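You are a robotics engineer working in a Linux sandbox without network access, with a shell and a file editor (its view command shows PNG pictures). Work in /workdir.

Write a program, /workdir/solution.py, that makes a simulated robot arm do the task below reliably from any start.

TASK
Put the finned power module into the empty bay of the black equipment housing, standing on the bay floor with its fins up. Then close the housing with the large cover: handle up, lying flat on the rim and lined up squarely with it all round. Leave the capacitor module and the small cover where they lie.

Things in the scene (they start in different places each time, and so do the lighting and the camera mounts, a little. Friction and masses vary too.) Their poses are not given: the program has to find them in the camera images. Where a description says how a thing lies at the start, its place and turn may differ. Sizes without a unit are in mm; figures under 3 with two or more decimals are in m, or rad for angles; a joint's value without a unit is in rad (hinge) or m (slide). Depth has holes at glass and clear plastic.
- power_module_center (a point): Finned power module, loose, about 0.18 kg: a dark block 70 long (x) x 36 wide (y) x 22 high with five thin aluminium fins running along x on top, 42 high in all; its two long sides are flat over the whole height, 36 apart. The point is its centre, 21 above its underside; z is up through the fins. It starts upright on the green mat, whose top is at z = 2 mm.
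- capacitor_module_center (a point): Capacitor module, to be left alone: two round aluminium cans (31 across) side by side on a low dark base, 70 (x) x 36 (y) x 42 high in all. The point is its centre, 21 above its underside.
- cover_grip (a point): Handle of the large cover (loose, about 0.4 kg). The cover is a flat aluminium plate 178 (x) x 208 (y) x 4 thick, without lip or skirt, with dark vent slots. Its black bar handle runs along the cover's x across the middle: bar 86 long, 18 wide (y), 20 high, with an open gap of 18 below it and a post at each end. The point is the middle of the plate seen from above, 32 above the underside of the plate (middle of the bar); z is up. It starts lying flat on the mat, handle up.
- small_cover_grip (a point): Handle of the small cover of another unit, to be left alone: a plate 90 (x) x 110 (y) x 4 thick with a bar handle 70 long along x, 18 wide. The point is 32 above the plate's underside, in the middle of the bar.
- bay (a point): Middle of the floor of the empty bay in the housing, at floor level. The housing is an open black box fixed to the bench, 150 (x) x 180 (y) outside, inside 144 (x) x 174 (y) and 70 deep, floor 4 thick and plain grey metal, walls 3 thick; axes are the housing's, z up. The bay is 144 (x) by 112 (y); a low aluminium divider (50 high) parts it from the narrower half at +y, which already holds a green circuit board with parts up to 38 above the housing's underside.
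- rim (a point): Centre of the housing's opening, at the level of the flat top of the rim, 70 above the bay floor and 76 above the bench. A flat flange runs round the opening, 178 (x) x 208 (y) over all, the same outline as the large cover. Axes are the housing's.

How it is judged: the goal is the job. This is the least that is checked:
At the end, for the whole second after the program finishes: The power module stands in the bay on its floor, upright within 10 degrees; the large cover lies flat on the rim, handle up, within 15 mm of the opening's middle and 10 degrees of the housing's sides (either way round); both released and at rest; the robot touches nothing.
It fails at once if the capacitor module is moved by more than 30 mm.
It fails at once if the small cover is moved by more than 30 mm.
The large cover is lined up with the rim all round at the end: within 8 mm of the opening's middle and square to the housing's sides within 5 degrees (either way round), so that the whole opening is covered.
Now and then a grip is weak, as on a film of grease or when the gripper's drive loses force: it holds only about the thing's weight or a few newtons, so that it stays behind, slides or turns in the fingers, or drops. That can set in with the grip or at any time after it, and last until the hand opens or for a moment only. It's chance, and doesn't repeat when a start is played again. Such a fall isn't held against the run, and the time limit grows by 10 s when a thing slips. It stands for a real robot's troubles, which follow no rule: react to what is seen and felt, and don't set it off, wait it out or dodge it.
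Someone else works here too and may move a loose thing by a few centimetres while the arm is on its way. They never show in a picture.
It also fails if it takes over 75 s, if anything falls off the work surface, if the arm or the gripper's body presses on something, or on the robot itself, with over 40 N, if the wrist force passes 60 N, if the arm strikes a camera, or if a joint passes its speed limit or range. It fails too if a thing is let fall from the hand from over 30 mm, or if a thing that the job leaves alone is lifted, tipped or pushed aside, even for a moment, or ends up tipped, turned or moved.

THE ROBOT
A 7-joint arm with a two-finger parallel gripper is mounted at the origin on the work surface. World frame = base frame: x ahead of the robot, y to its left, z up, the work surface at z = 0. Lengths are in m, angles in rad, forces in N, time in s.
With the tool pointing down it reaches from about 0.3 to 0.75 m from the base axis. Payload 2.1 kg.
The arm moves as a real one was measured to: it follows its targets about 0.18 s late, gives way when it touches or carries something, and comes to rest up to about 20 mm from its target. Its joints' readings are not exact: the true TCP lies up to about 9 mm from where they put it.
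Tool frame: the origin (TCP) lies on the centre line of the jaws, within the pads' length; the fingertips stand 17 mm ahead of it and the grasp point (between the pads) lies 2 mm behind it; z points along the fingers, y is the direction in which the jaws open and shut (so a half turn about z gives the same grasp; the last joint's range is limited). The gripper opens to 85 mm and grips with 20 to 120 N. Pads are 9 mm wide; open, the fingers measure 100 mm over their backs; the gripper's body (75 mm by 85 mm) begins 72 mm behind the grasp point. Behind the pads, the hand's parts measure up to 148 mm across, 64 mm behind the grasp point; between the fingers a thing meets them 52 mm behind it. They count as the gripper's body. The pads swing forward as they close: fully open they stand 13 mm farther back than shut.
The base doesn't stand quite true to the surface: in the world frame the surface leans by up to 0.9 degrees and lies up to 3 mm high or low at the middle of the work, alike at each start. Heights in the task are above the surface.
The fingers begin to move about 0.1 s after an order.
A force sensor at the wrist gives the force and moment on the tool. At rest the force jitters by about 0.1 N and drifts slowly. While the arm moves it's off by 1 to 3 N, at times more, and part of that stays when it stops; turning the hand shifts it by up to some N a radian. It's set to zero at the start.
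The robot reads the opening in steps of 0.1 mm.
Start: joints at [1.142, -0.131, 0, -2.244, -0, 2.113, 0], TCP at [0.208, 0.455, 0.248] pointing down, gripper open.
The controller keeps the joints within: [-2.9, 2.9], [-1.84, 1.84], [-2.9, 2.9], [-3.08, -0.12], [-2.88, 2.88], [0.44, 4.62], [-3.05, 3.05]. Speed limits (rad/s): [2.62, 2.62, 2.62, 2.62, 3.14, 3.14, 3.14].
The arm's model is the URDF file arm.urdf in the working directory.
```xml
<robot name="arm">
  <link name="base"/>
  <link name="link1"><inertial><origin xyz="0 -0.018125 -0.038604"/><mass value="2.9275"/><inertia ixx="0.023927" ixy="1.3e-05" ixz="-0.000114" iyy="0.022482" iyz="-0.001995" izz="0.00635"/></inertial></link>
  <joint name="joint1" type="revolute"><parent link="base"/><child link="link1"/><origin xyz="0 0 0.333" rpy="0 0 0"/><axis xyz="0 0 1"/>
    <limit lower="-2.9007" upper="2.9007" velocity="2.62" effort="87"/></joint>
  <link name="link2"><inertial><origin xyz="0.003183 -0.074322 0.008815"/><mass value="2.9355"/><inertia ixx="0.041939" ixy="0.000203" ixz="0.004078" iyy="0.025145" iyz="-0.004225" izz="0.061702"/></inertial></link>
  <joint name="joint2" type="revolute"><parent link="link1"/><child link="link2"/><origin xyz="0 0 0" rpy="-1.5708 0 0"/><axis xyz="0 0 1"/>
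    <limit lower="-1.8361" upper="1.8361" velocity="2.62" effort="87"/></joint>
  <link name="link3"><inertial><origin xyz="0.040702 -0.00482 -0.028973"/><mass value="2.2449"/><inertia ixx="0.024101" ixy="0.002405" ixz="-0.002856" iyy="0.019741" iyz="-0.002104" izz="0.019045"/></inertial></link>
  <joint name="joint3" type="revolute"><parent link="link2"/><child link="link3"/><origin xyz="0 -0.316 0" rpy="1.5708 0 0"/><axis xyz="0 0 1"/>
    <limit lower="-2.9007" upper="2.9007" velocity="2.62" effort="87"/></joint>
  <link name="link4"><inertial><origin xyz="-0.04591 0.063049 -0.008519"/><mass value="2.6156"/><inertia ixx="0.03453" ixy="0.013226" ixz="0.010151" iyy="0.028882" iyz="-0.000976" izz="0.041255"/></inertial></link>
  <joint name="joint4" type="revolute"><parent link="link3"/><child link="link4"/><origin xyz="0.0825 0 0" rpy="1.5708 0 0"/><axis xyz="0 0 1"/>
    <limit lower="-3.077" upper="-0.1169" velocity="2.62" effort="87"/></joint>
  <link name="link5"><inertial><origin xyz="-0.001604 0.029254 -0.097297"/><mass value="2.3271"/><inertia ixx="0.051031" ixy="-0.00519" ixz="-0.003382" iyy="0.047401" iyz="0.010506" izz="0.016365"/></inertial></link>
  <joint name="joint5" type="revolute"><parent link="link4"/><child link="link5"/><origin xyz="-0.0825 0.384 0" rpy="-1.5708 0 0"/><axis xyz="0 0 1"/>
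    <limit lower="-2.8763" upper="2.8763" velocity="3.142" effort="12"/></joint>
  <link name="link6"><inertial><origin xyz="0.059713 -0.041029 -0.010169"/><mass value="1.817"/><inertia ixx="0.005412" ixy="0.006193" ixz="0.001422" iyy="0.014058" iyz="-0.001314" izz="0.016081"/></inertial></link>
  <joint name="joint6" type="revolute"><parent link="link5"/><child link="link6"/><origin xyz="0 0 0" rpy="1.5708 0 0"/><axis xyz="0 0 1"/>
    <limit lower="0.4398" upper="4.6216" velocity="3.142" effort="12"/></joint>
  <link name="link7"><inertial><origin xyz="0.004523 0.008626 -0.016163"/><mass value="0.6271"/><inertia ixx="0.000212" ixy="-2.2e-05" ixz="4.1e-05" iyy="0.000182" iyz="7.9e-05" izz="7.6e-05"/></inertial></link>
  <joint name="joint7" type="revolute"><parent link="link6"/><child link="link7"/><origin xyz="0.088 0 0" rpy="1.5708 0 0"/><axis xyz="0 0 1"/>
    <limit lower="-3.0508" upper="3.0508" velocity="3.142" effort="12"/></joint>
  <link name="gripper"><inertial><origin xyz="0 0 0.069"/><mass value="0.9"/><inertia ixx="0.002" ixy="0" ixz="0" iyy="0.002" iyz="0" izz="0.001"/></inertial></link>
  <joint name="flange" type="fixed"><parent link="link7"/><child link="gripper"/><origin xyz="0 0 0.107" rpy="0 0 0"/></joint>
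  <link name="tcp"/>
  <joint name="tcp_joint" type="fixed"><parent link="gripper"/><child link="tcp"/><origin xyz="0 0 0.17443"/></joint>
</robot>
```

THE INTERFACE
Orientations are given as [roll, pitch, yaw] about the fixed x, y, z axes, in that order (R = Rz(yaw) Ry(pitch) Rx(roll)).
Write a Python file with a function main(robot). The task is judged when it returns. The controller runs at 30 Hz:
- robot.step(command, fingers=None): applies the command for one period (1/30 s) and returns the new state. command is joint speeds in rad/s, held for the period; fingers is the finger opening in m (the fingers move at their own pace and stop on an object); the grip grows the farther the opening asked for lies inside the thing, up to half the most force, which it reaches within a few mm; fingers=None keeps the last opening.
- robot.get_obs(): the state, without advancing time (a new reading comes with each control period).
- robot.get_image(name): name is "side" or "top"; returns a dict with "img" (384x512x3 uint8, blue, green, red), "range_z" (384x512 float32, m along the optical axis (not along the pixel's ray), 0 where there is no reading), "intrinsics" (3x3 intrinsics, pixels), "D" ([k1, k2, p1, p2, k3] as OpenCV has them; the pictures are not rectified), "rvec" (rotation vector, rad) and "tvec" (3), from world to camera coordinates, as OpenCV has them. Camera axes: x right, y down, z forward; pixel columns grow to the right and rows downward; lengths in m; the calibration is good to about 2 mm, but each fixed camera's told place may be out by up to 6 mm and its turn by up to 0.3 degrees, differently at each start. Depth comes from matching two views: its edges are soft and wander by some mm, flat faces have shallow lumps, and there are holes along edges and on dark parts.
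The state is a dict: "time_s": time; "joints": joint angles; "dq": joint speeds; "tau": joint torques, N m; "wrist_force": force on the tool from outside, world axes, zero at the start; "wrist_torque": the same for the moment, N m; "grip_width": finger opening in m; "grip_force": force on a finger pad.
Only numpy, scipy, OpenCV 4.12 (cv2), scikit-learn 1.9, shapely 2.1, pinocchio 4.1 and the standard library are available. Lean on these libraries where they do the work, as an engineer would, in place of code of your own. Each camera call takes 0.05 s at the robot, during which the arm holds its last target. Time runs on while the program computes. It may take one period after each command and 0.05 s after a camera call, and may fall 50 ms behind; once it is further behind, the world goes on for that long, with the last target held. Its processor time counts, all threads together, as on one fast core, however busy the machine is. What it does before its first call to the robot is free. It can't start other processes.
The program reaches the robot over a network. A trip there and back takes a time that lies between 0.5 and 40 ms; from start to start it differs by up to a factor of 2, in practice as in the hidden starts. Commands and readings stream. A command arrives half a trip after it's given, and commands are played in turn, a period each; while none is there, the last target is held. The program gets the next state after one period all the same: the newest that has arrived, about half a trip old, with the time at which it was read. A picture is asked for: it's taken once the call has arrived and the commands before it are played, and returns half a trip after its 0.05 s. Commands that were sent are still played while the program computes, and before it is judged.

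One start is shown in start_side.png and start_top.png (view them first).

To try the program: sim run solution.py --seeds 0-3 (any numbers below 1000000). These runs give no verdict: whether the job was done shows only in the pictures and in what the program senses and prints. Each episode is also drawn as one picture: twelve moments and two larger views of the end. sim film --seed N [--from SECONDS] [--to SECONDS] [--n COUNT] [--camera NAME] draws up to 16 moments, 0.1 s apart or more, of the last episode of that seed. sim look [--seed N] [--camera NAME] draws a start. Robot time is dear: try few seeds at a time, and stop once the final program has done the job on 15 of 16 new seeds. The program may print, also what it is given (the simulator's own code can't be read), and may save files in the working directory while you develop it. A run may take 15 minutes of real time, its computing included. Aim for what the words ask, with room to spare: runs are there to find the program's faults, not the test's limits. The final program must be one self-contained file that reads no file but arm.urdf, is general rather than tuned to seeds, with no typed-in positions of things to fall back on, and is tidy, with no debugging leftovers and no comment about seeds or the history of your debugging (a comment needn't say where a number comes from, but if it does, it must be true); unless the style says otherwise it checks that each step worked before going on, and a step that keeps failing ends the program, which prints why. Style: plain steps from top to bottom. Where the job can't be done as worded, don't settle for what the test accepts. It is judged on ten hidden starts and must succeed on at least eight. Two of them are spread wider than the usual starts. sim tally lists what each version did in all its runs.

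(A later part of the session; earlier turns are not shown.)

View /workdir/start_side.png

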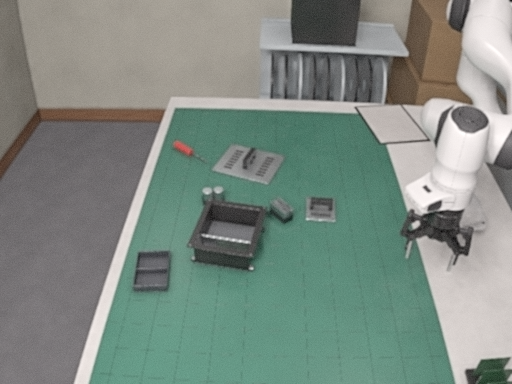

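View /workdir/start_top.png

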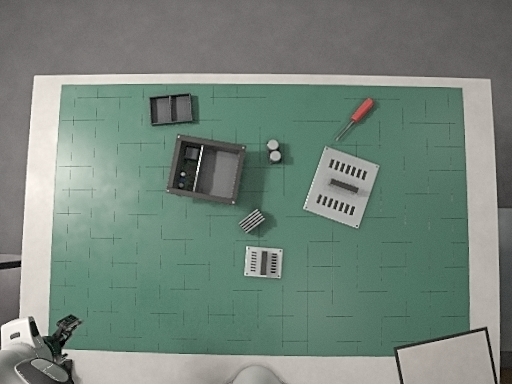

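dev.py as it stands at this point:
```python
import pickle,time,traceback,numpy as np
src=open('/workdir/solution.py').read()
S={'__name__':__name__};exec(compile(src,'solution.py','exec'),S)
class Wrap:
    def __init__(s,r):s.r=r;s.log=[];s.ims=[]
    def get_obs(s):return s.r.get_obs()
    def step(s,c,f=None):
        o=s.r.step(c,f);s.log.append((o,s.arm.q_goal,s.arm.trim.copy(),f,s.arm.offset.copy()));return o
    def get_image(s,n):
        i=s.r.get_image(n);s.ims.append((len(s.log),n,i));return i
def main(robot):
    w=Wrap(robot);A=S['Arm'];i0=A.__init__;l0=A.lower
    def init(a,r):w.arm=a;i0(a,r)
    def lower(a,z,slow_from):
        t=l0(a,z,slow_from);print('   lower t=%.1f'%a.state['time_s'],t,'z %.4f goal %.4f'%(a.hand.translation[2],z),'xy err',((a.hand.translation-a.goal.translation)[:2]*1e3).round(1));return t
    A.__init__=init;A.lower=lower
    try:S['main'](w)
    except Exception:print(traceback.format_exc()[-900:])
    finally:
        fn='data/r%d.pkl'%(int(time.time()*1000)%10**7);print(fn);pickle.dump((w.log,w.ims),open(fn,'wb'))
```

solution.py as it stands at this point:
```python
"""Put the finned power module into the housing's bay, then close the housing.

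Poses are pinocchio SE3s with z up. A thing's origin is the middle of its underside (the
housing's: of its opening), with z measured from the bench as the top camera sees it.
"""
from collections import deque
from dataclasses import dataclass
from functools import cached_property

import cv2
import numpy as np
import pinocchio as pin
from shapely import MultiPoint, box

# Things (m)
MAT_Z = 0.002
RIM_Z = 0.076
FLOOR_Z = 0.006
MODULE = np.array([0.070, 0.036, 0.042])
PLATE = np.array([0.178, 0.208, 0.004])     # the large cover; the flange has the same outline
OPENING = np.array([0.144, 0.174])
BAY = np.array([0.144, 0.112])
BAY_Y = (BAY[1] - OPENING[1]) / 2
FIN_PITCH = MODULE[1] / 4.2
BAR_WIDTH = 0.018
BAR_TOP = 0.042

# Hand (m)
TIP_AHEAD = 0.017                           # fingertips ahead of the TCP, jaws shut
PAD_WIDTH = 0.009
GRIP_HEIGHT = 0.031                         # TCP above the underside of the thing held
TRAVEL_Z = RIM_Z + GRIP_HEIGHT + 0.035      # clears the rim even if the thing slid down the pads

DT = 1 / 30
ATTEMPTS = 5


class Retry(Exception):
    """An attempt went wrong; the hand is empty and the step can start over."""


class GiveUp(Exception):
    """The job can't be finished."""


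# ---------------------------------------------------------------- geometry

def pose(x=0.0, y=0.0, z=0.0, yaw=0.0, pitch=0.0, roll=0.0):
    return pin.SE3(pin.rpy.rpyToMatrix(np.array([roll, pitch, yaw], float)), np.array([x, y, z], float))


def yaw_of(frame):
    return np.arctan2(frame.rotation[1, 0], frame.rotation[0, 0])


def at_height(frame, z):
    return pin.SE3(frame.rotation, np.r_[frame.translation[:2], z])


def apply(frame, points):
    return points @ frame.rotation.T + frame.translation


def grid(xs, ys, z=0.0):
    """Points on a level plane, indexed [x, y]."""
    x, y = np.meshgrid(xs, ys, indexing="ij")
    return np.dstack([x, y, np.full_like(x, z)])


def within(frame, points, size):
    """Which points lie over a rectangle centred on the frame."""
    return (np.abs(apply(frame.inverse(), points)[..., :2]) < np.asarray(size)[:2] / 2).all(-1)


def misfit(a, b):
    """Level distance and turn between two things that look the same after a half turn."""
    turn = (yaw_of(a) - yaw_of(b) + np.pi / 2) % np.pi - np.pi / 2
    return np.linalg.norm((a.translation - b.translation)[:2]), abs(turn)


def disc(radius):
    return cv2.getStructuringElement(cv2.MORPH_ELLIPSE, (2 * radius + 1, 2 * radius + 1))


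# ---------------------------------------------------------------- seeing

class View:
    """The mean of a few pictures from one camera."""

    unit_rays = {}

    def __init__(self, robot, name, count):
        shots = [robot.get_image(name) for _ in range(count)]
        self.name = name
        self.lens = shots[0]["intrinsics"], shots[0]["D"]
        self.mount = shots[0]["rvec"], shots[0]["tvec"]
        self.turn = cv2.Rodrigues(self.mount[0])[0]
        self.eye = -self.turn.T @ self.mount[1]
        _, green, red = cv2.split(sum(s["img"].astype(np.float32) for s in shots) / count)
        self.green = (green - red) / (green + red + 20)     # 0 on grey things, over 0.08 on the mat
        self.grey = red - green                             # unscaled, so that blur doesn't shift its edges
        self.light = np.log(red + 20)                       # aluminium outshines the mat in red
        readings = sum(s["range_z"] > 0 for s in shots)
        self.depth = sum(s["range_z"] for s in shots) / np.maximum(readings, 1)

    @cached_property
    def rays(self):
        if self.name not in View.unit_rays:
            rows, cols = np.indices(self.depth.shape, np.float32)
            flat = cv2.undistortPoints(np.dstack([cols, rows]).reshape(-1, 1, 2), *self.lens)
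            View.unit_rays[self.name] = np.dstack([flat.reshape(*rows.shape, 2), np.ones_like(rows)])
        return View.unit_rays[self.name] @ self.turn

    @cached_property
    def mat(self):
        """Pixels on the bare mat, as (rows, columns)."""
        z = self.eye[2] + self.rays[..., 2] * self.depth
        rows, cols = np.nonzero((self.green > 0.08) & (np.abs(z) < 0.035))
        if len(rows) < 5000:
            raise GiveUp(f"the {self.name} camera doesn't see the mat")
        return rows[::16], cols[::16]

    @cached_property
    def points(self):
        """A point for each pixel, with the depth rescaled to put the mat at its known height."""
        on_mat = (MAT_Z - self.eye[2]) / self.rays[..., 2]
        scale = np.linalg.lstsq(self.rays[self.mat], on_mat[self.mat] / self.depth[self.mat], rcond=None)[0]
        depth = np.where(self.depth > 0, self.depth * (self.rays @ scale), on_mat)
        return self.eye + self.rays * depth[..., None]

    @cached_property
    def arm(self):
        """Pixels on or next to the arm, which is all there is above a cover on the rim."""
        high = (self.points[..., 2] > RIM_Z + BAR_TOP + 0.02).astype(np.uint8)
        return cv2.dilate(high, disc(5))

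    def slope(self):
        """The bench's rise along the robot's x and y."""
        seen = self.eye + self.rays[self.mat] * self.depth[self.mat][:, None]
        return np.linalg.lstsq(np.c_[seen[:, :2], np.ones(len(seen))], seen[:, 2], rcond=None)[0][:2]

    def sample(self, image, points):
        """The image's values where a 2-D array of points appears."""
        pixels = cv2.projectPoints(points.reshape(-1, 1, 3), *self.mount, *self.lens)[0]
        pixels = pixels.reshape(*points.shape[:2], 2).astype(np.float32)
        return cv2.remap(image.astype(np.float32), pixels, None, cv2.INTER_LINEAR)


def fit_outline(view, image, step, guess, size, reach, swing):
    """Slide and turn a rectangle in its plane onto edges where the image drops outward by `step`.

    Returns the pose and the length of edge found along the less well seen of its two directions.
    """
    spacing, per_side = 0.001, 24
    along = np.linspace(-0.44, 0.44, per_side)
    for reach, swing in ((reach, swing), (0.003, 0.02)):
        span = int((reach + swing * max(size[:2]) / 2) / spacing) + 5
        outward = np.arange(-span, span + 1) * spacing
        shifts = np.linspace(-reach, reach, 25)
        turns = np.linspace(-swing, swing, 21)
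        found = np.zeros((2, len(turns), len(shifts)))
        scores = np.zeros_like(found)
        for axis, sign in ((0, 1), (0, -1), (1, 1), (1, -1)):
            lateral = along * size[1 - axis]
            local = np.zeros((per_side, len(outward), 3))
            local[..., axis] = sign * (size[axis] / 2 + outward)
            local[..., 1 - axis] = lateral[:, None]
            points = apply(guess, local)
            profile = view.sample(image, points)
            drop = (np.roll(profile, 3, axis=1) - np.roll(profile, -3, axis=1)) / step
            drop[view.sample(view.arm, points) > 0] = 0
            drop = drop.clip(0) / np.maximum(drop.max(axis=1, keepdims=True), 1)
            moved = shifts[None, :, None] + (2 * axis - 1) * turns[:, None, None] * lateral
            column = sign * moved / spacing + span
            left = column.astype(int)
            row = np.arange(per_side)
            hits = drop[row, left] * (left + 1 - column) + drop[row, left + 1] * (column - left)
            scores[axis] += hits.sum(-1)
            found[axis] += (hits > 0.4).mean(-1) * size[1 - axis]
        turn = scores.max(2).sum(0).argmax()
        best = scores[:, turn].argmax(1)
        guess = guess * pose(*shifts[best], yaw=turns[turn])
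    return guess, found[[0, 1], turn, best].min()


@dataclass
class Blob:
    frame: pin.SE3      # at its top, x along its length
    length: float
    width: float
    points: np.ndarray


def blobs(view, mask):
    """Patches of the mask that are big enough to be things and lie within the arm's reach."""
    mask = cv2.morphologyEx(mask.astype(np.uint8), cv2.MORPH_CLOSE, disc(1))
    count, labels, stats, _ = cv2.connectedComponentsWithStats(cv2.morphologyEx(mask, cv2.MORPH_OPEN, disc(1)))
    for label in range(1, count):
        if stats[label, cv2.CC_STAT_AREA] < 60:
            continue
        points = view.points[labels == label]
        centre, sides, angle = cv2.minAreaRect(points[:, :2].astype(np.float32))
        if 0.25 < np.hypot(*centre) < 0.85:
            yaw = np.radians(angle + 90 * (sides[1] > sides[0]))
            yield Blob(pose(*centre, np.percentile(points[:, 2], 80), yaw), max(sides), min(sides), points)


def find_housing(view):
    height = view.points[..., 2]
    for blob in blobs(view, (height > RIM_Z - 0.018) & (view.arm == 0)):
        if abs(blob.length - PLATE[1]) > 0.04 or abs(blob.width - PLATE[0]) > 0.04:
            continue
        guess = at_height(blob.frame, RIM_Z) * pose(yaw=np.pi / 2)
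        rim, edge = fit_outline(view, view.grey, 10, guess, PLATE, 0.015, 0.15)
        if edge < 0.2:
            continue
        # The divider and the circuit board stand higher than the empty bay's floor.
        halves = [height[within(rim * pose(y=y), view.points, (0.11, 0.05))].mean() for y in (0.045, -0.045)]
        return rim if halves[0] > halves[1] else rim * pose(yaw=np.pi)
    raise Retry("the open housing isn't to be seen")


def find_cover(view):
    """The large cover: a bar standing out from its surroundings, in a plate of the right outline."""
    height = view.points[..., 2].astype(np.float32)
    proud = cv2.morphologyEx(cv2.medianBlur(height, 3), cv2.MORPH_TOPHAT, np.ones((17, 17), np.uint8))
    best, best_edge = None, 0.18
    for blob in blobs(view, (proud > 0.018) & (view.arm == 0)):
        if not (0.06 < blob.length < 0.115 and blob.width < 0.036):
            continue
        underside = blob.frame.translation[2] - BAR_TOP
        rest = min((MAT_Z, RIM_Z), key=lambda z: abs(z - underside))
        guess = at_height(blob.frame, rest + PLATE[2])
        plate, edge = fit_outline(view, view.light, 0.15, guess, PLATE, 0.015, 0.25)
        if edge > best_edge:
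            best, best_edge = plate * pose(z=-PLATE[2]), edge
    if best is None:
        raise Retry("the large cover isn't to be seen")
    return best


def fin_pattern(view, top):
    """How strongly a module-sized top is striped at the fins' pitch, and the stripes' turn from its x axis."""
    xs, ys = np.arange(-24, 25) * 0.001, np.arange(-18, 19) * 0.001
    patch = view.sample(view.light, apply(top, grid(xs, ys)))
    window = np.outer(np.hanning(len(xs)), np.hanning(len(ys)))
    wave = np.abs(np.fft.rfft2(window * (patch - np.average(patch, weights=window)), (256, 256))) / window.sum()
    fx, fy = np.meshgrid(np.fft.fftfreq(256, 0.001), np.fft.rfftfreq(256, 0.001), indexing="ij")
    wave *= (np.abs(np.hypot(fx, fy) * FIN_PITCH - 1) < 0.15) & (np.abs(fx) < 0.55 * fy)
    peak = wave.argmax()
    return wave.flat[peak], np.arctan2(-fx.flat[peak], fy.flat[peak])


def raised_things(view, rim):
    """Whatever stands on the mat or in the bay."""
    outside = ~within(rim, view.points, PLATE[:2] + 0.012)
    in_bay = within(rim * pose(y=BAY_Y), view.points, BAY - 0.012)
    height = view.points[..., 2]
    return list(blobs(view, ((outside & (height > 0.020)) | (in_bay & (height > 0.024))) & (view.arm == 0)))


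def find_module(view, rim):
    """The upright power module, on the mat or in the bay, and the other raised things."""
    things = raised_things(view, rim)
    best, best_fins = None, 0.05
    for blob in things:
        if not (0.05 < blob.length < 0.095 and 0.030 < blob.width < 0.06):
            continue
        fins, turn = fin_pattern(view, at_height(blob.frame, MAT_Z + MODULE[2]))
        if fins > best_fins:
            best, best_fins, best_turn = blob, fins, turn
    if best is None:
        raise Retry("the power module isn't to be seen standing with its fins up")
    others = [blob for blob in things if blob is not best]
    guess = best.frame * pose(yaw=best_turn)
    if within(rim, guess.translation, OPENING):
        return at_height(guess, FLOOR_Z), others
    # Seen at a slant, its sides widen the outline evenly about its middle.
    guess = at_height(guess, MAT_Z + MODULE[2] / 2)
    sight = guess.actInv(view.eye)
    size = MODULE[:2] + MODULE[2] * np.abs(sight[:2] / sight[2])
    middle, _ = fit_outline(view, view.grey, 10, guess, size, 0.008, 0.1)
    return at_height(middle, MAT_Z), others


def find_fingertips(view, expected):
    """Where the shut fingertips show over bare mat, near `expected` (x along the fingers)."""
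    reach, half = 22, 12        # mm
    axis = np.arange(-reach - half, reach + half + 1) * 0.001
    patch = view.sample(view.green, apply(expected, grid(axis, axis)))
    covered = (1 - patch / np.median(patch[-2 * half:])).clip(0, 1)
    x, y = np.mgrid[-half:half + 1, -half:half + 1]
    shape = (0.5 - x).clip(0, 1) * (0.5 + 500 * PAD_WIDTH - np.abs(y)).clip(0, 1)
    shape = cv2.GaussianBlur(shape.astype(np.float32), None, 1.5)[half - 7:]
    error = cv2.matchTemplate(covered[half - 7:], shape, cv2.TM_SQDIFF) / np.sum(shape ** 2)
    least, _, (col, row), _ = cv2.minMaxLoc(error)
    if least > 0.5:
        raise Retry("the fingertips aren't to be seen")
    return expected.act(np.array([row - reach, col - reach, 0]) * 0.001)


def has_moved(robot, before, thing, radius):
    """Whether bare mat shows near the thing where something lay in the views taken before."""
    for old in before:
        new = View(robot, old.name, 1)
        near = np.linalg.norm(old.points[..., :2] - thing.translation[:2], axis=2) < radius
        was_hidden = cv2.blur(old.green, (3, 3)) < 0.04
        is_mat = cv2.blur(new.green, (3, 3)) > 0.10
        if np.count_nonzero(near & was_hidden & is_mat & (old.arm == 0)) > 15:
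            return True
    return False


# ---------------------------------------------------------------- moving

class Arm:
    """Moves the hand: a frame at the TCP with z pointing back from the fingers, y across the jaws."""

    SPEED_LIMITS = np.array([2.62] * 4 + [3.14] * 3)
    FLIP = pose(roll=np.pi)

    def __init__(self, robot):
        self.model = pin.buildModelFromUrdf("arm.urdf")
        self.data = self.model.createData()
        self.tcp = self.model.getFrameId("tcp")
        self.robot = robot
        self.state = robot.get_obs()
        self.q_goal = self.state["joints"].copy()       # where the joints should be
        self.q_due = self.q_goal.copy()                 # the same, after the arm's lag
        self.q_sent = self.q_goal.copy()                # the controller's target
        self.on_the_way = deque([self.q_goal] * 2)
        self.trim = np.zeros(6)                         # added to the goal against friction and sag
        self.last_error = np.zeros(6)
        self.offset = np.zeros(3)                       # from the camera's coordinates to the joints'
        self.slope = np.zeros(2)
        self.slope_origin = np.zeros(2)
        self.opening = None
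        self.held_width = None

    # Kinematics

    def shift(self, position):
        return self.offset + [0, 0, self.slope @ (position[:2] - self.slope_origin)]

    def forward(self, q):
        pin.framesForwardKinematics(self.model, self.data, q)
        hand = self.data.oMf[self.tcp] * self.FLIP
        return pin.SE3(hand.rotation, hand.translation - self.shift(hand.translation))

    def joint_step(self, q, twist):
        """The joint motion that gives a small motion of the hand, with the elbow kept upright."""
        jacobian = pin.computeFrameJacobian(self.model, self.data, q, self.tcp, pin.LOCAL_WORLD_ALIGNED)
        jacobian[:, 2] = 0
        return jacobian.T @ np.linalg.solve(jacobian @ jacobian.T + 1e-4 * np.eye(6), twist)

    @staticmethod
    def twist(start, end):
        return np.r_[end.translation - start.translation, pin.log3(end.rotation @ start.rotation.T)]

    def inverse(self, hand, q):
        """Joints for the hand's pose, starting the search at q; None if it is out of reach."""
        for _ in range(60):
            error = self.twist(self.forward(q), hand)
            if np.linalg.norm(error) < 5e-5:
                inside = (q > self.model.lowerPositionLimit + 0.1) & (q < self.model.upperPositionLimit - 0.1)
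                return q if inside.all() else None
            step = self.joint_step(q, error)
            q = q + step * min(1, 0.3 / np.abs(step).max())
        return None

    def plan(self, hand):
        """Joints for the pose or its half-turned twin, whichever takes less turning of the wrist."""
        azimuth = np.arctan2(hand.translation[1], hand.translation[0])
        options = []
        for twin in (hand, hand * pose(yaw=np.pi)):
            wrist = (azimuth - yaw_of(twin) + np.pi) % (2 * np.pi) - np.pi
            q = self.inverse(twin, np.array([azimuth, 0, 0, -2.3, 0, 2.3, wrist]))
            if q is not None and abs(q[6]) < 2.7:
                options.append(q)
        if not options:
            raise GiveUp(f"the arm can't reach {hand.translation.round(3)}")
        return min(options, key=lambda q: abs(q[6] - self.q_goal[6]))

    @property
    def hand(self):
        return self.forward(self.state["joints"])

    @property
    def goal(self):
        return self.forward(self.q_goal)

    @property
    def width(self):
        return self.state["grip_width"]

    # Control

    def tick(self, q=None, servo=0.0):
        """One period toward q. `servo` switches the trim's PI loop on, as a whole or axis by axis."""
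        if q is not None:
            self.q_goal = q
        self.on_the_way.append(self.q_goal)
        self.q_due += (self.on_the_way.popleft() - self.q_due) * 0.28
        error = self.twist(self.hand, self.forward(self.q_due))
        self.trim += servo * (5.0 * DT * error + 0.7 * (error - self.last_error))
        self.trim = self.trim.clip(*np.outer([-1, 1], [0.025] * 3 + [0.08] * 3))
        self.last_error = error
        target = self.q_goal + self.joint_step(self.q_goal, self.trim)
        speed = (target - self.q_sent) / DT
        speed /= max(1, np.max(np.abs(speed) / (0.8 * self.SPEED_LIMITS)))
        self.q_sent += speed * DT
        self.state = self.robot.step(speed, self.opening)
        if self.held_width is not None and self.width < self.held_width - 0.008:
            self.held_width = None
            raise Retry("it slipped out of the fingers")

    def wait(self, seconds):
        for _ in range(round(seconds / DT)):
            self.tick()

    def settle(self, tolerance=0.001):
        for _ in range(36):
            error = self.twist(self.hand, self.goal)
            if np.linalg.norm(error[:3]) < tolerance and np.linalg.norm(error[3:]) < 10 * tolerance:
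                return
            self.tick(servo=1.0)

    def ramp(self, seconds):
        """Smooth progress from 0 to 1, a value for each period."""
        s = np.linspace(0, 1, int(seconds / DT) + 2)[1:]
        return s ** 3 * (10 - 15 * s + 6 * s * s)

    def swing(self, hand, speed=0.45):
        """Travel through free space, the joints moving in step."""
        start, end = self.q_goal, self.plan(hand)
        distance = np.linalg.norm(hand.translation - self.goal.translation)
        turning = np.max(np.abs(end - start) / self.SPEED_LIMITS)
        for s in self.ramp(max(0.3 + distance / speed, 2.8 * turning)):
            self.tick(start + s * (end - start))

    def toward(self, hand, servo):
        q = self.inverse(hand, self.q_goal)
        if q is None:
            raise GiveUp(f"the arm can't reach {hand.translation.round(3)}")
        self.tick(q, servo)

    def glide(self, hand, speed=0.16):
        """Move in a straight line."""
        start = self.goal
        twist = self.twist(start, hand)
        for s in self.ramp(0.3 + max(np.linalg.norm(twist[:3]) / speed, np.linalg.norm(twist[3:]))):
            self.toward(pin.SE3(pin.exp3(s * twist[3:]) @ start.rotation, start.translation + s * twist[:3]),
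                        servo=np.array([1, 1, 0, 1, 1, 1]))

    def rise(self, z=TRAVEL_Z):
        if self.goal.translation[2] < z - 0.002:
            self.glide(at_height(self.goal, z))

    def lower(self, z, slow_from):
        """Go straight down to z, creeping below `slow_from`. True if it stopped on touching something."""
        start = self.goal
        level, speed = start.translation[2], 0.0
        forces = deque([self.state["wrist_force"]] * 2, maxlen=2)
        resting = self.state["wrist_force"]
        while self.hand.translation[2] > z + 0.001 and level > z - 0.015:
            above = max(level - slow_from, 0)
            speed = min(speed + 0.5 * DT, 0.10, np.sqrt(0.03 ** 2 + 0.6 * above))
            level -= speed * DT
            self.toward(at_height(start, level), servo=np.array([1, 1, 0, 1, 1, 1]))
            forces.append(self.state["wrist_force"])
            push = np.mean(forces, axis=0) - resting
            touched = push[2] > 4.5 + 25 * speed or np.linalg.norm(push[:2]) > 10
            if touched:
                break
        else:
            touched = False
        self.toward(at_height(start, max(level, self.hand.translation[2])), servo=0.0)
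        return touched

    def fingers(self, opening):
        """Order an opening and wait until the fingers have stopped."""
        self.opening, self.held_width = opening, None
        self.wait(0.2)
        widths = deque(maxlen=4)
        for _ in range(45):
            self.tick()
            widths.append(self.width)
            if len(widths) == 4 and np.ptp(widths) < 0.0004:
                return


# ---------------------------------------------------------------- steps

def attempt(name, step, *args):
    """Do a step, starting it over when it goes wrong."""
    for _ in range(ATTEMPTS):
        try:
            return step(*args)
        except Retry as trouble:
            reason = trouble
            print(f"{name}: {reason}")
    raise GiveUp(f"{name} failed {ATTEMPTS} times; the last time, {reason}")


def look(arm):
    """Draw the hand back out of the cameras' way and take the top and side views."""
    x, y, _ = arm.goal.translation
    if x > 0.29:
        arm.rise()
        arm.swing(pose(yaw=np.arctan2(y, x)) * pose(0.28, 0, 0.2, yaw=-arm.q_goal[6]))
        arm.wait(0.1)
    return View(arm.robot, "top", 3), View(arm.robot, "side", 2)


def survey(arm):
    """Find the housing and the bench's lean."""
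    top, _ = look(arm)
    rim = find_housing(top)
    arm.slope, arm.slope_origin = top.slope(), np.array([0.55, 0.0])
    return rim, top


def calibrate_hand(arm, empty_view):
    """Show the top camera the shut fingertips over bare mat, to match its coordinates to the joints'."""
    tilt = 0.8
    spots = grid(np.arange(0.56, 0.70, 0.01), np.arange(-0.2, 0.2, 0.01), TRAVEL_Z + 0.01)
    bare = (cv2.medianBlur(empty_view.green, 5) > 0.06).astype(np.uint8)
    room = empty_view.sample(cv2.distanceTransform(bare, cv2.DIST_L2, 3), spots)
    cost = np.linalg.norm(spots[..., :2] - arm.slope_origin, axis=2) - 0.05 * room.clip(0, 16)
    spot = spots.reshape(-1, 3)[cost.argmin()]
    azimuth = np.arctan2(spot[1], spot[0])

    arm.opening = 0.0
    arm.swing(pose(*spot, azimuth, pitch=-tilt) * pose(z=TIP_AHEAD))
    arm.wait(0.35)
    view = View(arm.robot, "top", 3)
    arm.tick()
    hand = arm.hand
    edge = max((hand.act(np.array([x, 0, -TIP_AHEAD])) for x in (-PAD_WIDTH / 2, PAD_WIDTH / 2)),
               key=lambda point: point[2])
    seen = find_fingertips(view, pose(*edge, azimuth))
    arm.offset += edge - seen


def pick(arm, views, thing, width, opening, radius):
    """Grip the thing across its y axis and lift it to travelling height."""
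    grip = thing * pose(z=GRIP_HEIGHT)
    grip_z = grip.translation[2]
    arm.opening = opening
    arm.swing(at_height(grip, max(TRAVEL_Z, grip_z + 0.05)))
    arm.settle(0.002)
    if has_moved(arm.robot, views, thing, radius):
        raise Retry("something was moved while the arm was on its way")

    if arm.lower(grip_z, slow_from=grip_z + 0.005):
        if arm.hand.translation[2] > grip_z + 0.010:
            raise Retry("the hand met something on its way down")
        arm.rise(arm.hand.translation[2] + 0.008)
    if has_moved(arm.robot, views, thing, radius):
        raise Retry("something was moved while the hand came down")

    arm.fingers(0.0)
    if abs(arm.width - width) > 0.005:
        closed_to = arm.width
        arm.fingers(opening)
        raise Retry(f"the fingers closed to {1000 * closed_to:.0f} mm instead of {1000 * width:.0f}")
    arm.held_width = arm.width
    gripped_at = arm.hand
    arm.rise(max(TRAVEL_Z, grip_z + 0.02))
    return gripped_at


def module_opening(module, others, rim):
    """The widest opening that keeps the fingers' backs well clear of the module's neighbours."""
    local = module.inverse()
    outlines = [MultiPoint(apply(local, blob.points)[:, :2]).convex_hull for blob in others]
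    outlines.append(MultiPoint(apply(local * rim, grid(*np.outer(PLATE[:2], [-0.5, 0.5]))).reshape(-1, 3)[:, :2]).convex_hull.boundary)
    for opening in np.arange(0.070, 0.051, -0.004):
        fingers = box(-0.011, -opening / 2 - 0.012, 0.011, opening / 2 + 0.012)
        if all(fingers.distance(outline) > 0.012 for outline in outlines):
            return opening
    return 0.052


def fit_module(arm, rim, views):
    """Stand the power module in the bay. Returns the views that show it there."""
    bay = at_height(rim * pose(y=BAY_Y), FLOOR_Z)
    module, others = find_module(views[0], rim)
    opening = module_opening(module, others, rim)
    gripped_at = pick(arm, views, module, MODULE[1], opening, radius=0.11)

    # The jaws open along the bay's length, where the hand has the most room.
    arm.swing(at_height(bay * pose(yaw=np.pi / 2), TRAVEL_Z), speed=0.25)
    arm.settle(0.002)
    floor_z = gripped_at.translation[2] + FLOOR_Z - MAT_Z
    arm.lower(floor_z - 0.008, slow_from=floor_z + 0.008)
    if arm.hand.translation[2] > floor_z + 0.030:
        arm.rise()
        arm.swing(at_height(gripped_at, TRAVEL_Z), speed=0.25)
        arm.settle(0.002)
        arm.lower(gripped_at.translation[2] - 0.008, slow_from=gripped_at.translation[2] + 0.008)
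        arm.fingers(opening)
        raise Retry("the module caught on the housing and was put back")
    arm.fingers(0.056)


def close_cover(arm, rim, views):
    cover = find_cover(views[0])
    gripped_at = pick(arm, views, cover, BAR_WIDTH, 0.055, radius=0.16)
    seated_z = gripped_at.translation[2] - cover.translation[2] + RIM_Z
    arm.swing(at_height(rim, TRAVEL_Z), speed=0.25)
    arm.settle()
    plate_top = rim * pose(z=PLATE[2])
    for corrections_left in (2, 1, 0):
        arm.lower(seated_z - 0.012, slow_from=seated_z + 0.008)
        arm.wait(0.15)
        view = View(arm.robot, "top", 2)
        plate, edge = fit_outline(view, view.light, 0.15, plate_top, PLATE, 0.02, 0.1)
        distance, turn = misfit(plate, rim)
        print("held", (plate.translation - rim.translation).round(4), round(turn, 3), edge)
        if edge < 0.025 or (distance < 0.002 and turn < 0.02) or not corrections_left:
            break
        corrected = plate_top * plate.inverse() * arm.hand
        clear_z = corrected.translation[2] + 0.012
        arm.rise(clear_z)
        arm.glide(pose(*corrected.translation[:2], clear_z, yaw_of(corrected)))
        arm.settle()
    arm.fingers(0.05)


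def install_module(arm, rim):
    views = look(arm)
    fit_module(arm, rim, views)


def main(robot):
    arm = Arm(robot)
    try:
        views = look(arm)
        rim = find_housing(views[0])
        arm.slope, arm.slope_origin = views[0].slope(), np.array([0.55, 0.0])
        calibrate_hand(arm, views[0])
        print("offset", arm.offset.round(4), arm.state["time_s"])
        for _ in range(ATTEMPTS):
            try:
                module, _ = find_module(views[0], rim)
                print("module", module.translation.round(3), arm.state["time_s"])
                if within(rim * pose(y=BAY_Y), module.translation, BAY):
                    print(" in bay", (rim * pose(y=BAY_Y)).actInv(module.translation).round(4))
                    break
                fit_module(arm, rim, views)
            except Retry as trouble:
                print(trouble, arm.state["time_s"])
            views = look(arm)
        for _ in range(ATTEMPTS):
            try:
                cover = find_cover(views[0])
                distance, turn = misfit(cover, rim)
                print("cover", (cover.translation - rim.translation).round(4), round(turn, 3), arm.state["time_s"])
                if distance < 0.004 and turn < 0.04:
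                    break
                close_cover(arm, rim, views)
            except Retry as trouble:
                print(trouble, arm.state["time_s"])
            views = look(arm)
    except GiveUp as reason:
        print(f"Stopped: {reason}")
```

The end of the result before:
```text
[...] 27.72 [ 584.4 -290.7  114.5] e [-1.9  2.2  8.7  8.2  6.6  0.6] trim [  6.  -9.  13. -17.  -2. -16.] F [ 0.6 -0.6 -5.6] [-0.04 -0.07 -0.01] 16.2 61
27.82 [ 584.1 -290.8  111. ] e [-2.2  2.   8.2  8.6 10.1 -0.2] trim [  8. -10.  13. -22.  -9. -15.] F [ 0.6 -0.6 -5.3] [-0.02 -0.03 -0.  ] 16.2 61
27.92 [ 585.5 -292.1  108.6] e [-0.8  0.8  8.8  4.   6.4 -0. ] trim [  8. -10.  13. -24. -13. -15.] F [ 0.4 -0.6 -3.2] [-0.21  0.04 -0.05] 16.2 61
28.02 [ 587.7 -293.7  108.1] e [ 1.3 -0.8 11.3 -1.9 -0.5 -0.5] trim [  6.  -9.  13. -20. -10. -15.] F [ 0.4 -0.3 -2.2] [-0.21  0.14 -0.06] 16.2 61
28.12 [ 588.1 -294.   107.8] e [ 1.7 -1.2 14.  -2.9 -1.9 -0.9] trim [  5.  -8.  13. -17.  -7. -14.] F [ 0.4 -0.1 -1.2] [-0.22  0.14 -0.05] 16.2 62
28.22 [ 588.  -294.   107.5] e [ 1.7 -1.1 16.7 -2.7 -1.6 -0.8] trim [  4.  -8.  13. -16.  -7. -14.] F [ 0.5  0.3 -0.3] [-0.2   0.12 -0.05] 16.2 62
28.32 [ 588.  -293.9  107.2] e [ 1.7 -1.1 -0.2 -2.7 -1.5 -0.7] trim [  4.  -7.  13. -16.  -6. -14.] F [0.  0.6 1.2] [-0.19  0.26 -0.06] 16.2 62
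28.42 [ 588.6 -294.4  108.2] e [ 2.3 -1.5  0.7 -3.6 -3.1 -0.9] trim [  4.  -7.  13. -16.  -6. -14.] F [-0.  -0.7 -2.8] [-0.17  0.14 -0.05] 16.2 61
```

```bash
cd /workdir; python - <<'E'
s=open('solution.py').read()
def rep(a,b,new):
    global s
    i=s.index(a);j=s.index(b,i) if b else len(s);s=s[:i]+new+s[j:]
s=s.replace("TRAVEL_Z = RIM_Z + GRIP_HEIGHT + 0.035      # clears the rim even if the thing slid down the pads","TRAVEL_Z = RIM_Z + GRIP_HEIGHT + 0.042      # clears the rim even if the thing slid down the pads")
s=s.replace("ATTEMPTS = 5","TIME_LIMIT = 75\nROUNDS = 7                                  # looks allowed for each step")
s=s.replace('''def at_height(''','''def tilt_of(frame):
    return np.arccos(min(frame.rotation[2, 2], 1.0))


def level(frame, z):
    """The frame set upright at height z."""
    return pose(*frame.translation[:2], z, yaw_of(frame))


def at_height(''')
rep("def find_cover","def fin_pattern",'''def resting_plane(view, bar):
    """The top of the plate around a handle: level on the mat or the rim, or askew after a fall."""
    around = within(bar, view.points, (0.13, 0.15)) & ~within(bar, view.points, (0.11, 0.05)) & (view.depth > 0)
    x, y, z = apply(bar.inverse(), view.points[around]).T
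    slopes = least_squares(lambda k: k[0] * x + k[1] * y + k[2] - z, [0, 0, -BAR_TOP], loss="cauchy", f_scale=0.004).x
    plane = bar * pose(pitch=-np.arctan(slopes[0]), roll=np.arctan(slopes[1]))
    height = slopes[2] * np.cos(tilt_of(plane))
    plane = plane * pose(z=height)
    for rest in (MAT_Z, RIM_Z):
        if tilt_of(plane) < 0.09 and abs(plane.translation[2] - rest - PLATE[2]) < 0.008:
            return level(plane, rest + PLATE[2])
    return plane


def find_cover(view):
    """The large cover: a bar standing out from its surroundings, in a plate of the right outline."""
    height = view.points[..., 2].astype(np.float32)
    proud = cv2.morphologyEx(cv2.medianBlur(height, 3), cv2.MORPH_TOPHAT, np.ones((15, 15), np.uint8))
    best, best_edge = None, 0.16
    for blob in blobs(view, (proud > 0.018) & (view.arm == 0)):
        if not (0.055 < blob.length < 0.115 and blob.width < 0.04):
            continue
        plate, edge = fit_outline(view, view.light, 0.15, resting_plane(view, blob.frame), PLATE, 0.018, 0.25)
        if edge > best_edge:
            best, best_edge = plate * pose(z=-PLATE[2]), edge
    if best is None:
        raise Retry("the large cover isn't to be seen lying handle up")
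    return best


''')
s=s.replace("from shapely","from scipy.optimize import least_squares\nfrom shapely")
s=s.replace("RIM_Z + BAR_TOP + 0.02)","RIM_Z + BAR_TOP + 0.03)")
rep("    def settle","    def ramp",'''    def settle(self, tolerance=0.0015):
        """Trim until the hand stays at its goal."""
        steady = 0
        for _ in range(40):
            self.tick(servo=self.ALL_AXES)
            error = self.twist(self.hand, self.goal)
            close = np.linalg.norm(error[:3]) < tolerance and np.linalg.norm(error[3:]) < 0.015
            steady = steady + 1 if close else 0
            if steady == 5:
                return

''')
s=s.replace("    FLIP = pose(roll=np.pi)\n","    FLIP = pose(roll=np.pi)\n    ALL_AXES = np.array([1, 1, 1, 0.4, 0.4, 0.7])       # servo weights: x, y, z, then turns about them\n    SIDEWAYS = ALL_AXES * [1, 1, 0, 1, 1, 1]            # leaves the arm free to give way upward\n")
s=s.replace("servo=np.array([1, 1, 0, 1, 1, 1]))\n\n    def rise","servo=self.SIDEWAYS)\n\n    def rise")
rep("    def lower","    def fingers",'''    def approach(self, target, beyond, creep):
        """Advance along the fingers to `beyond` past the target, slowly from `creep` before it.

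        Stops on touching something. Returns whether it did, and how far short of the target it is.
        """
        def short(hand):
            return target.actInv(hand.translation)[2]

        start = self.goal
        travelled, speed, touched = 0.0, 0.0, False
        resting = self.state["wrist_force"]
        forces = deque([resting] * 2, maxlen=2)
        while not touched and short(self.hand) > 0.001 - beyond and travelled < short(start) + beyond + 0.018:
            braking = max(short(start) - travelled - creep, 0)
            speed = min(speed + 0.4 * DT, 0.10, np.sqrt(0.03 ** 2 + 0.6 * braking))
            travelled += speed * DT
            self.toward(start * pose(z=-travelled), self.SIDEWAYS)
            forces.append(self.state["wrist_force"])
            push = start.rotation.T @ (np.mean(forces, axis=0) - resting)
            touched = push[2] > 4.5 + 25 * speed or np.linalg.norm(push[:2]) > 10
        self.toward(start * pose(z=-min(travelled, short(start) - short(self.hand))), servo=0.0)
        return touched, short(self.hand)

''')
rep("def attempt(","def calibrate_hand",'''def look(arm):
    """Draw the hand back out of the cameras' way and take the top and side views."""
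    x, y, _ = arm.goal.translation
    if x > 0.29:
        arm.rise()
        arm.swing(pose(yaw=np.arctan2(y, x)) * pose(0.28, 0, 0.2, yaw=-arm.q_goal[6]))
        arm.wait(0.1)
    return View(arm.robot, "top", 3), View(arm.robot, "side", 2)


def repeat(step, arm, views, *args):
    """Run a step, looking afresh each time, until it returns a result. Returns that and the last views."""
    reason = "it never came right"
    for _ in range(ROUNDS):
        try:
            result = step(arm, views, *args)
            if result is not None:
                return result, views
        except Retry as trouble:
            reason = trouble
            print(f"{arm.time:.0f} s, {step.__name__}: {reason}")
        views = look(arm)
    raise GiveUp(f"{step.__name__} keeps failing: {reason}")


def locate_housing(arm, views):
    return find_housing(views[0])


''')
s=s.replace('''def calibrate_hand(arm, empty_view):''','''def calibrate_hand(arm, views):''')
s=s.replace("    tilt = 0.8\n","    empty_view, tilt = views[0], 0.8\n    arm.slope = empty_view.slope()\n").replace("- arm.slope_origin, axis=2)","- WORK_MIDDLE, axis=2)").replace("self.slope_origin)]","WORK_MIDDLE)]").replace("        self.slope_origin = np.zeros(2)\n","")
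s=s.replace("\nDT = 1 / 30","\nWORK_MIDDLE = np.array([0.525, 0.0])        # middle of the arm's reach\nDT = 1 / 30")
s=s.replace("TRAVEL_Z + 0.01)\n    bare","TRAVEL_Z)\n    bare")
s=s.replace("    arm.offset += edge - seen\n","    arm.offset += edge - seen\n    return arm.offset\n")
s=s.replace('''    # Control
''','''    @property
    def time(self):
        return self.state["time_s"]

    # Control
''')
rep("def pick(","def module_opening",'''def pick(arm, views, thing, width, opening, radius):
    """Grip the thing across its y axis and lift it to travelling height. Returns the hand's pose on the thing."""
    grip = thing * pose(z=GRIP_HEIGHT)
    hover = grip * pose(z=max(TRAVEL_Z - grip.translation[2], 0.05))
    arm.opening = opening
    arm.swing(hover)
    arm.settle()
    if has_moved(arm.robot, views, thing, radius):
        raise Retry("something was moved while the arm was on its way")

    touched, short = arm.approach(grip, beyond=0.0, creep=0.005)
    if touched and short > 0.010:
        raise Retry("the hand met something on its way down")
    if touched:
        arm.glide(arm.goal * pose(z=0.010))
    arm.settle(0.002)
    if has_moved(arm.robot, views, thing, radius):
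        raise Retry("something was moved while the hand came down")

    arm.fingers(0.0)
    closed_to = arm.width
    if abs(closed_to - width) > 0.006:
        arm.fingers(opening)
        raise Retry(f"the fingers closed to {1000 * closed_to:.0f} mm instead of {1000 * width:.0f}")
    arm.held_width = closed_to
    gripped_at = arm.hand
    arm.rise(max(TRAVEL_Z, grip.translation[2] + 0.02) + 0.1 * np.sin(tilt_of(thing)))
    return gripped_at


''')
rep("def fit_module",None,'''def install_module(arm, views, rim):
    """Stand the power module in the bay. Returns its pose once the views show it there."""
    bay = at_height(rim * pose(y=BAY_Y), FLOOR_Z)
    module, others = find_module(views[0], rim)
    if within(bay, module.translation, BAY - MODULE[1] / 2):
        return module

    opening = module_opening(module, others, rim)
    gripped_at = pick(arm, views, module, MODULE[1], opening, radius=0.11)
    grip_height = gripped_at.translation[2] - module.translation[2]

    # The jaws open along the bay's length, where the hand has the most room.
    standing = bay * pose(z=grip_height, yaw=np.pi / 2)
    arm.swing(at_height(standing, TRAVEL_Z), speed=0.3)
    arm.settle(0.002)
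    _, short = arm.approach(standing, beyond=0.008, creep=0.008)
    if short > 0.030:
        arm.rise()
        arm.swing(level(gripped_at, TRAVEL_Z), speed=0.3)
        arm.settle()
        arm.approach(gripped_at, beyond=0.008, creep=0.008)
        arm.fingers(opening)
        raise Retry("the module caught on the housing and was put back")
    arm.fingers(0.056)
    return None


def close_housing(arm, views, rim):
    """Lay the large cover on the rim. Returns its pose once the views show it flat and lined up."""
    cover = find_cover(views[0])
    distance, turn = misfit(cover, rim)
    lies_on_rim = tilt_of(cover) < 0.01 and abs(cover.translation[2] - RIM_Z) < 0.001
    slack = 1.0 if arm.time < TIME_LIMIT - 18 else 1.8      # no time to try for better
    if lies_on_rim and distance < 0.004 * slack and turn < 0.04 * slack:
        return cover

    gripped_at = pick(arm, views, cover, BAR_WIDTH, 0.055, radius=0.16)
    seated = rim * pose(z=cover.actInv(gripped_at.translation)[2])
    arm.swing(at_height(seated, TRAVEL_Z), speed=0.3)

    # Rest it on the rim, see where its edges lie, and shift it if need be before letting go.
    plate_top = rim * pose(z=PLATE[2])
    for shifts_left in (2, 1, 0):
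        arm.settle()
        arm.approach(seated, beyond=0.012, creep=0.008)
        arm.wait(0.15)
        view = View(arm.robot, "top", 2)
        plate, edge = fit_outline(view, view.light, 0.15, plate_top, PLATE, 0.02, 0.1)
        distance, turn = misfit(plate, rim)
        if edge < 0.025 or (distance < 0.003 and turn < 0.03) or not shifts_left:
            break
        shifted = plate_top * plate.inverse() * arm.hand
        arm.rise(shifted.translation[2] + 0.012)
        arm.glide(level(shifted, shifted.translation[2] + 0.012))
    arm.fingers(0.05)
    return None


def main(robot):
    arm = Arm(robot)
    try:
        views = look(arm)
        rim, views = repeat(locate_housing, arm, views)
        _, views = repeat(calibrate_hand, arm, views)
        _, views = repeat(install_module, arm, views, rim)
        cover, _ = repeat(close_housing, arm, views, rim)
    except GiveUp as reason:
        print(f"Stopped: {reason}")
        return
    distance, turn = misfit(cover, rim)
    print(f"Done: module in the bay, cover {1000 * distance:.1f} mm and {np.degrees(turn):.1f} degrees off the rim")
''')
open('solution.py','w').write(s)
E
cat > dev.py <<'E'
import pickle,time,traceback,numpy as np
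src=open('/workdir/solution.py').read()
S={'__name__':__name__};exec(compile(src,'solution.py','exec'),S)
TOUCH=True
class Wrap:
    def __init__(s,r):s.r=r;s.log=[];s.ims=[]
    def get_obs(s):return s.r.get_obs()
    def step(s,c,f=None):
        o=s.r.step(c,f);s.log.append((o,s.arm.q_goal,s.arm.trim.copy(),f,s.arm.offset.copy()));return o
    def get_image(s,n):
        i=s.r.get_image(n);s.ims.append((len(s.log),n,i));return i
def main(robot,run=None):
    w=Wrap(robot);A=S['Arm'];i0=A.__init__;l0=A.approach;out=[]
    def init(a,r):w.arm=a;i0(a,r)
    def ap(a,target,beyond,creep):
        if TOUCH and beyond==0 and a.opening==.055:
            r=l0(a,target,.03,creep);print('   PLATE touch',r,a.slope.round(4));a.glide(a.goal*S['pose'](z=.015));return False,0
        t=l0(a,target,beyond,creep);print('   appr t=%.1f %s %.1f'%(a.time,t[0],t[1]*1e3),'xy',((a.hand.translation-a.goal.translation)[:2]*1e3).round(1));return t
    def spy(name,fmt):
        f=S[name]
        def g(*a,**k):
            r=f(*a,**k);m=fmt(r,a)
            if m:print('  ',name,m)
            return r
        g.__name__=name;S[name]=g
    spy('calibrate_hand',lambda r,a:str((r*1e3).round(1)))
    spy('install_module',lambda r,a:r is not None and 'in bay %s'%((a[2]*S['pose'](y=S['BAY_Y'])).actInv(r.translation)[:2]*1e3).round(1))
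    spy('fit_outline',lambda r,a:a[5]==.02 and 'held %s edge %.3f'%((a[3].actInv(r[0].translation)[:2]*1e3).round(1),r[1]))
    A.__init__=init;A.approach=ap
    try:(run or S['main'])(w)
    except Exception:print(traceback.format_exc()[-900:])
    finally:
        fn='data/r%d.pkl'%(int(time.time()*1000)%10**7);print(fn);pickle.dump((w.log,w.ims),open(fn,'wb'))
E
OMP_NUM_THREADS=1 python off.py | grep -v edge;  time sim run dev.py --seeds 3-10 | grep -v drawn
```

```text
 [0.32 0.42 0.13] 0.07 -14.0 False 0.24
 [0.17 0.35 0.09] 0.07 15.0 False 0.12
 [0.13 0.38 0.1 ] 0.07 -17.0 False 0.11
 [0.15 0.39 0.11] 0.07 3.0 False 0.13
 [0.17 0.38 0.09] 0.07 -9.0 False 0.1
 [0.11 0.36 0.09] 0.07 -7.0 False 0.07
 [0.14 0.38 0.09] 0.07 -15.0 False 0.08
 [0.11 0.37 0.1 ] 0.07 -4.0 False 0.08
 [0.11 0.39 0.09] 0.07 10.0 False 0.09
 [0.12 0.3  0.08] 0.054 10.0 False 0.09
 [0.11 0.31 0.08] 0.07 -16.0 False 0.07
 [0.11 0.34 0.1 ] 0.07 -12.0 False 0.07
 [0.11 0.33 0.08] 0.07 -11.0 False 0.08
 [0.1  0.3  0.09] 0.07 -8.0 False 0.08
 [0.21 0.37 0.1 ] 0.07 12.0 False 0.09
 [0.15 0.23 0.08] 0.07 -16.0 False 0.09
seed 3: ran (40.16 s, 0.23 s of it while the program computed)
  peaks (forces smoothed over 0.04 s; joint_speed as a share of its limit): {'wrist_N': 7.25, 'joint_speed': 0.65}; upsets: ['power_module was moved 25 mm at 1.5 s']
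  printed:
       calibrate_hand [-1.   0.1  0. ]
    4 s, install_module: something was moved while the arm was on its way
       appr t=10.1 False -0.5 xy [-0.8 -0.1]
       appr t=16.6 True -0.5 xy [ 0.7 -0.6]
       install_module in bay [2.7 2. ]
       PLATE touch (np.True_, np.float64(-0.006049046618382091)) [-0.0112 -0.0048]
       appr t=32.4 True -0.8 xy [ 2.7 -1.6]
       fit_outline held [2.6 2.2] edge 0.037
       appr t=35.7 True -0.8 xy [ 1.8 -0.9]
       fit_outline held [ 2.3 -1.7] edge 0.037
    Done: module in the bay, cover 3.6 mm and 0.9 degrees off the rim
    data/r7557590.pkl
seed 4: ran (37.93 s)
  peaks (forces smoothed over 0.04 s; joint_speed as a share of its limit): {'wrist_N': 7.58, 'joint_speed': 0.65}
  printed:
       calibrate_hand [ 6.9 -4.2  0. ]
       appr t=6.5 False -0.0 xy [ 0.  -0.2]
       appr t=13.4 True 0.4 xy [1.4 0.5]
       install_module in bay [-0.4 -7.3]
       PLATE touch (np.True_, np.float64(-0.005796941663016319)) [-0.0126 -0.0011]
       appr t=28.4 True -0.6 xy [1.2 0.9]
       fit_outline held [ 5.  -1.7] edge 0.182
       appr t=31.3 True -0.6 xy [1.4 0.5]
       fit_outline held [2.7 1.7] edge 0.199
       appr t=33.9 True -0.6 xy [0.9 1.2]
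       fit_outline held [0.  1.7] edge 0.191
    Done: module in the bay, cover 1.2 mm and 0.1 degrees off the rim
    data/r7549915.pkl
seed 5: ran (36.9 s, 0.18 s of it while the program computed)
  peaks (forces smoothed over 0.04 s; joint_speed as a share of its limit): {'wrist_N': 7.79, 'joint_speed': 0.65}
  printed:
       calibrate_hand [ 3.7 -4.5  0. ]
       appr t=6.3 False -0.3 xy [-0.4 -0.2]
       appr t=12.3 True -1.7 xy [ 0.6 -0.1]
       install_module in bay [1.1 0.4]
       PLATE touch (np.True_, np.float64(-0.006668294308991993)) [-0.0115 -0.0011]
       appr t=27.3 True -0.1 xy [ 1.7 -0.7]
       fit_outline held [2.6 2.7] edge 0.089
       appr t=30.3 True -0.2 xy [ 1.5 -0.3]
       fit_outline held [ 3.3 -1.7] edge 0.082
       appr t=32.9 True -0.1 xy [ 1.1 -0.2]
       fit_outline held [1.2 1. ] edge 0.082
    Done: module in the bay, cover 1.1 mm and 0.4 degrees off the rim
    data/r7546032.pkl
seed 6: stopped at 53.58 s: the program stopped with an error, or used up its computing time (53.58 s, 0.13 s of it while the program computed)
  peaks (forces smoothed over 0.04 s; joint_speed as a share of its limit): {'wrist_N': 6.74, 'joint_speed': 0.64}
  printed:
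    Traceback (most recent call last):
      File "/workdir/dev.py", line 33, in main
        fn='data/r%d.pkl'%(int(time.time()*1000)%10**7);print(fn);pickle.dump((w.log,w.ims),open(fn,'wb'))
                                                                  ~~~~~~~~~~~^^^^^^^^^^^^^^^^^^^^^^^^^^^^^
    OSError: [Errno 27] File too large
       calibrate_hand [ 2.9 -1.3  0. ]
       appr t=6.2 False -0.2 xy [-0.9  0. ]
       appr t=12.5 False -8.1 xy [ 0.4 -0. ]
       install_module in bay [2.6 3. ]
       PLATE touch (np.True_, np.float64(-0.004569895077506485)) [-0.0098 -0.0057]
    22 s, close_housing: something was moved while the hand came down
       PLATE touch (np.True_, np.float64(-0.004615922152011391)) [-0.0098 -0.0057]
    30 s, close_housing: something was moved while the hand came down
       PLATE touch (np.True_, np.float64(-0.004589973543128775)) [-0.0098 -0.0057]
       appr t=45.2 True -2.8 xy [ 1.9 -1.1]
       fit_outline held [6.7 1. ] edge 0.067
       appr t=48.1 True -2.9 xy [ 0.5 -0.3]
       fit_outline held [ 3.3 -1.7] edge 0.067
       appr t=50.8 True -2.9 xy [ 1.2 -0.4]
       fit_outline held [0. 0.] edge 0.082
    Done: module in the bay, cover 0.4 mm and 0.1 degrees off the rim
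    data/r7618600.pkl
seed 7: ran (50.8 s, 0.17 s of it while the program computed)
  peaks (forces smoothed over 0.04 s; joint_speed as a share of its limit): {'wrist_N': 9.16, 'joint_speed': 0.66}
  printed:
       calibrate_hand [3.  0.2 0. ]
       appr t=6.3 False -0.4 xy [-0.1 -0.7]
       appr t=13.2 True 0.8 xy [ 1.2 -0.4]
       install_module in bay [2.5 0.2]
       PLATE touch (np.True_, np.float64(-0.006553162306513614)) [-0.0073 -0.0022]
       appr t=28.5 True 0.2 xy [ 2.6 -1.4]
       fit_outline held [9.3 4. ] edge 0.022
       PLATE touch (np.True_, np.float64(-0.005901531529353368)) [-0.0073 -0.0022]
       appr t=40.6 True 0.4 xy [ 3.6 -0.8]
       fit_outline held [6.7 3.3] edge 0.030
       appr t=43.8 True 1.0 xy [ 1.5 -0.5]
       fit_outline held [-0.   1.7] edge 0.030
       appr t=46.4 True 1.5 xy [-1.3 -0.5]
       fit_outline held [ 1.9 -1.2] edge 0.037
    Done: module in the bay, cover 2.4 mm and 0.7 degrees off the rim
    data/r7719376.pkl
seed 8: ran (34.7 s, 0.17 s of it while the program computed)
  peaks (forces smoothed over 0.04 s; joint_speed as a share of its limit): {'wrist_N': 10.01, 'joint_speed': 0.64}; upsets: ['power_module was moved 16 mm at 1.7 s']
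  printed:
       calibrate_hand [1.3 1.8 0. ]
       appr t=6.3 False 0.0 xy [-0.9  0.1]
       appr t=12.4 True -1.4 xy [0.5 0.6]
       install_module in bay [ 1.3 11.7]
       PLATE touch (np.True_, np.float64(-0.007526523476040804)) [-0.0114 -0.0011]
       appr t=27.1 True 1.6 xy [2.3 0.6]
       fit_outline held [2.2 3.1] edge 0.113
       appr t=30.1 True 1.6 xy [0.5 0.3]
       fit_outline held [1.7 0.3] edge 0.113
    33 s, close_housing: the large cover isn't to be seen lying handle up
    Done: module in the bay, cover 1.8 mm and 0.1 degrees off the rim
    data/r7674002.pkl
seed 9: ran (39.71 s, 0.12 s of it while the program computed)
  peaks (forces smoothed over 0.04 s; joint_speed as a share of its limit): {'wrist_N': 8.31, 'joint_speed': 0.63}; upsets: ['power_module was moved 22 mm at 1.4 s']
  printed:
       calibrate_hand [-6.3 -4.6  0. ]
    5 s, install_module: something was moved while the arm was on its way
       appr t=10.9 False 0.1 xy [-0.6 -0.2]
       appr t=17.0 True -0.6 xy [0.8 0.4]
       install_module in bay [-1.   2.4]
       PLATE touch (np.True_, np.float64(-0.006943789214002148)) [-0.0099 -0.0014]
       appr t=32.0 True 0.9 xy [2.5 1.4]
       fit_outline held [-3.3  2.7] edge 0.113
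       appr t=35.3 True 1.0 xy [0.7 0.6]
       fit_outline held [1.7 0. ] edge 0.121
    Done: module in the bay, cover 1.4 mm and 0.8 degrees off the rim
    data/r7695859.pkl
seed 10: ran (38.97 s, 0.26 s of it while the program computed)
  peaks (forces smoothed over 0.04 s; joint_speed as a share of its limit): {'wrist_N': 7.42, 'joint_speed': 0.65}
  printed:
       calibrate_hand [ 3. -5.  0.]
       appr t=6.4 False -0.7 xy [-0.  -0.2]
       appr t=13.2 True 2.2 xy [ 0.7 -0. ]
       install_module in bay [ 1.5 -1.2]
       PLATE touch (np.True_, np.float64(-0.007731733182936844)) [-0.012   0.0023]
       appr t=28.0 True 3.0 xy [ 2.7 -0.7]
       fit_outline held [8.3 1.3] edge 0.037
       appr t=31.3 True 3.0 xy [ 2.4 -0.6]
       fit_outline held [ 3.3 -1. ] edge 0.059
       appr t=34.5 True 3.1 xy [ 2.1 -0.2]
       fit_outline held [ 4. -1.] edge 0.059
    Done: module in the bay, cover 3.2 mm and 0.7 degrees off the rim
    data/r7747862.pkl
8 run

real	6m0.446s
user	0m0.069s
sys	0m0.046s
```

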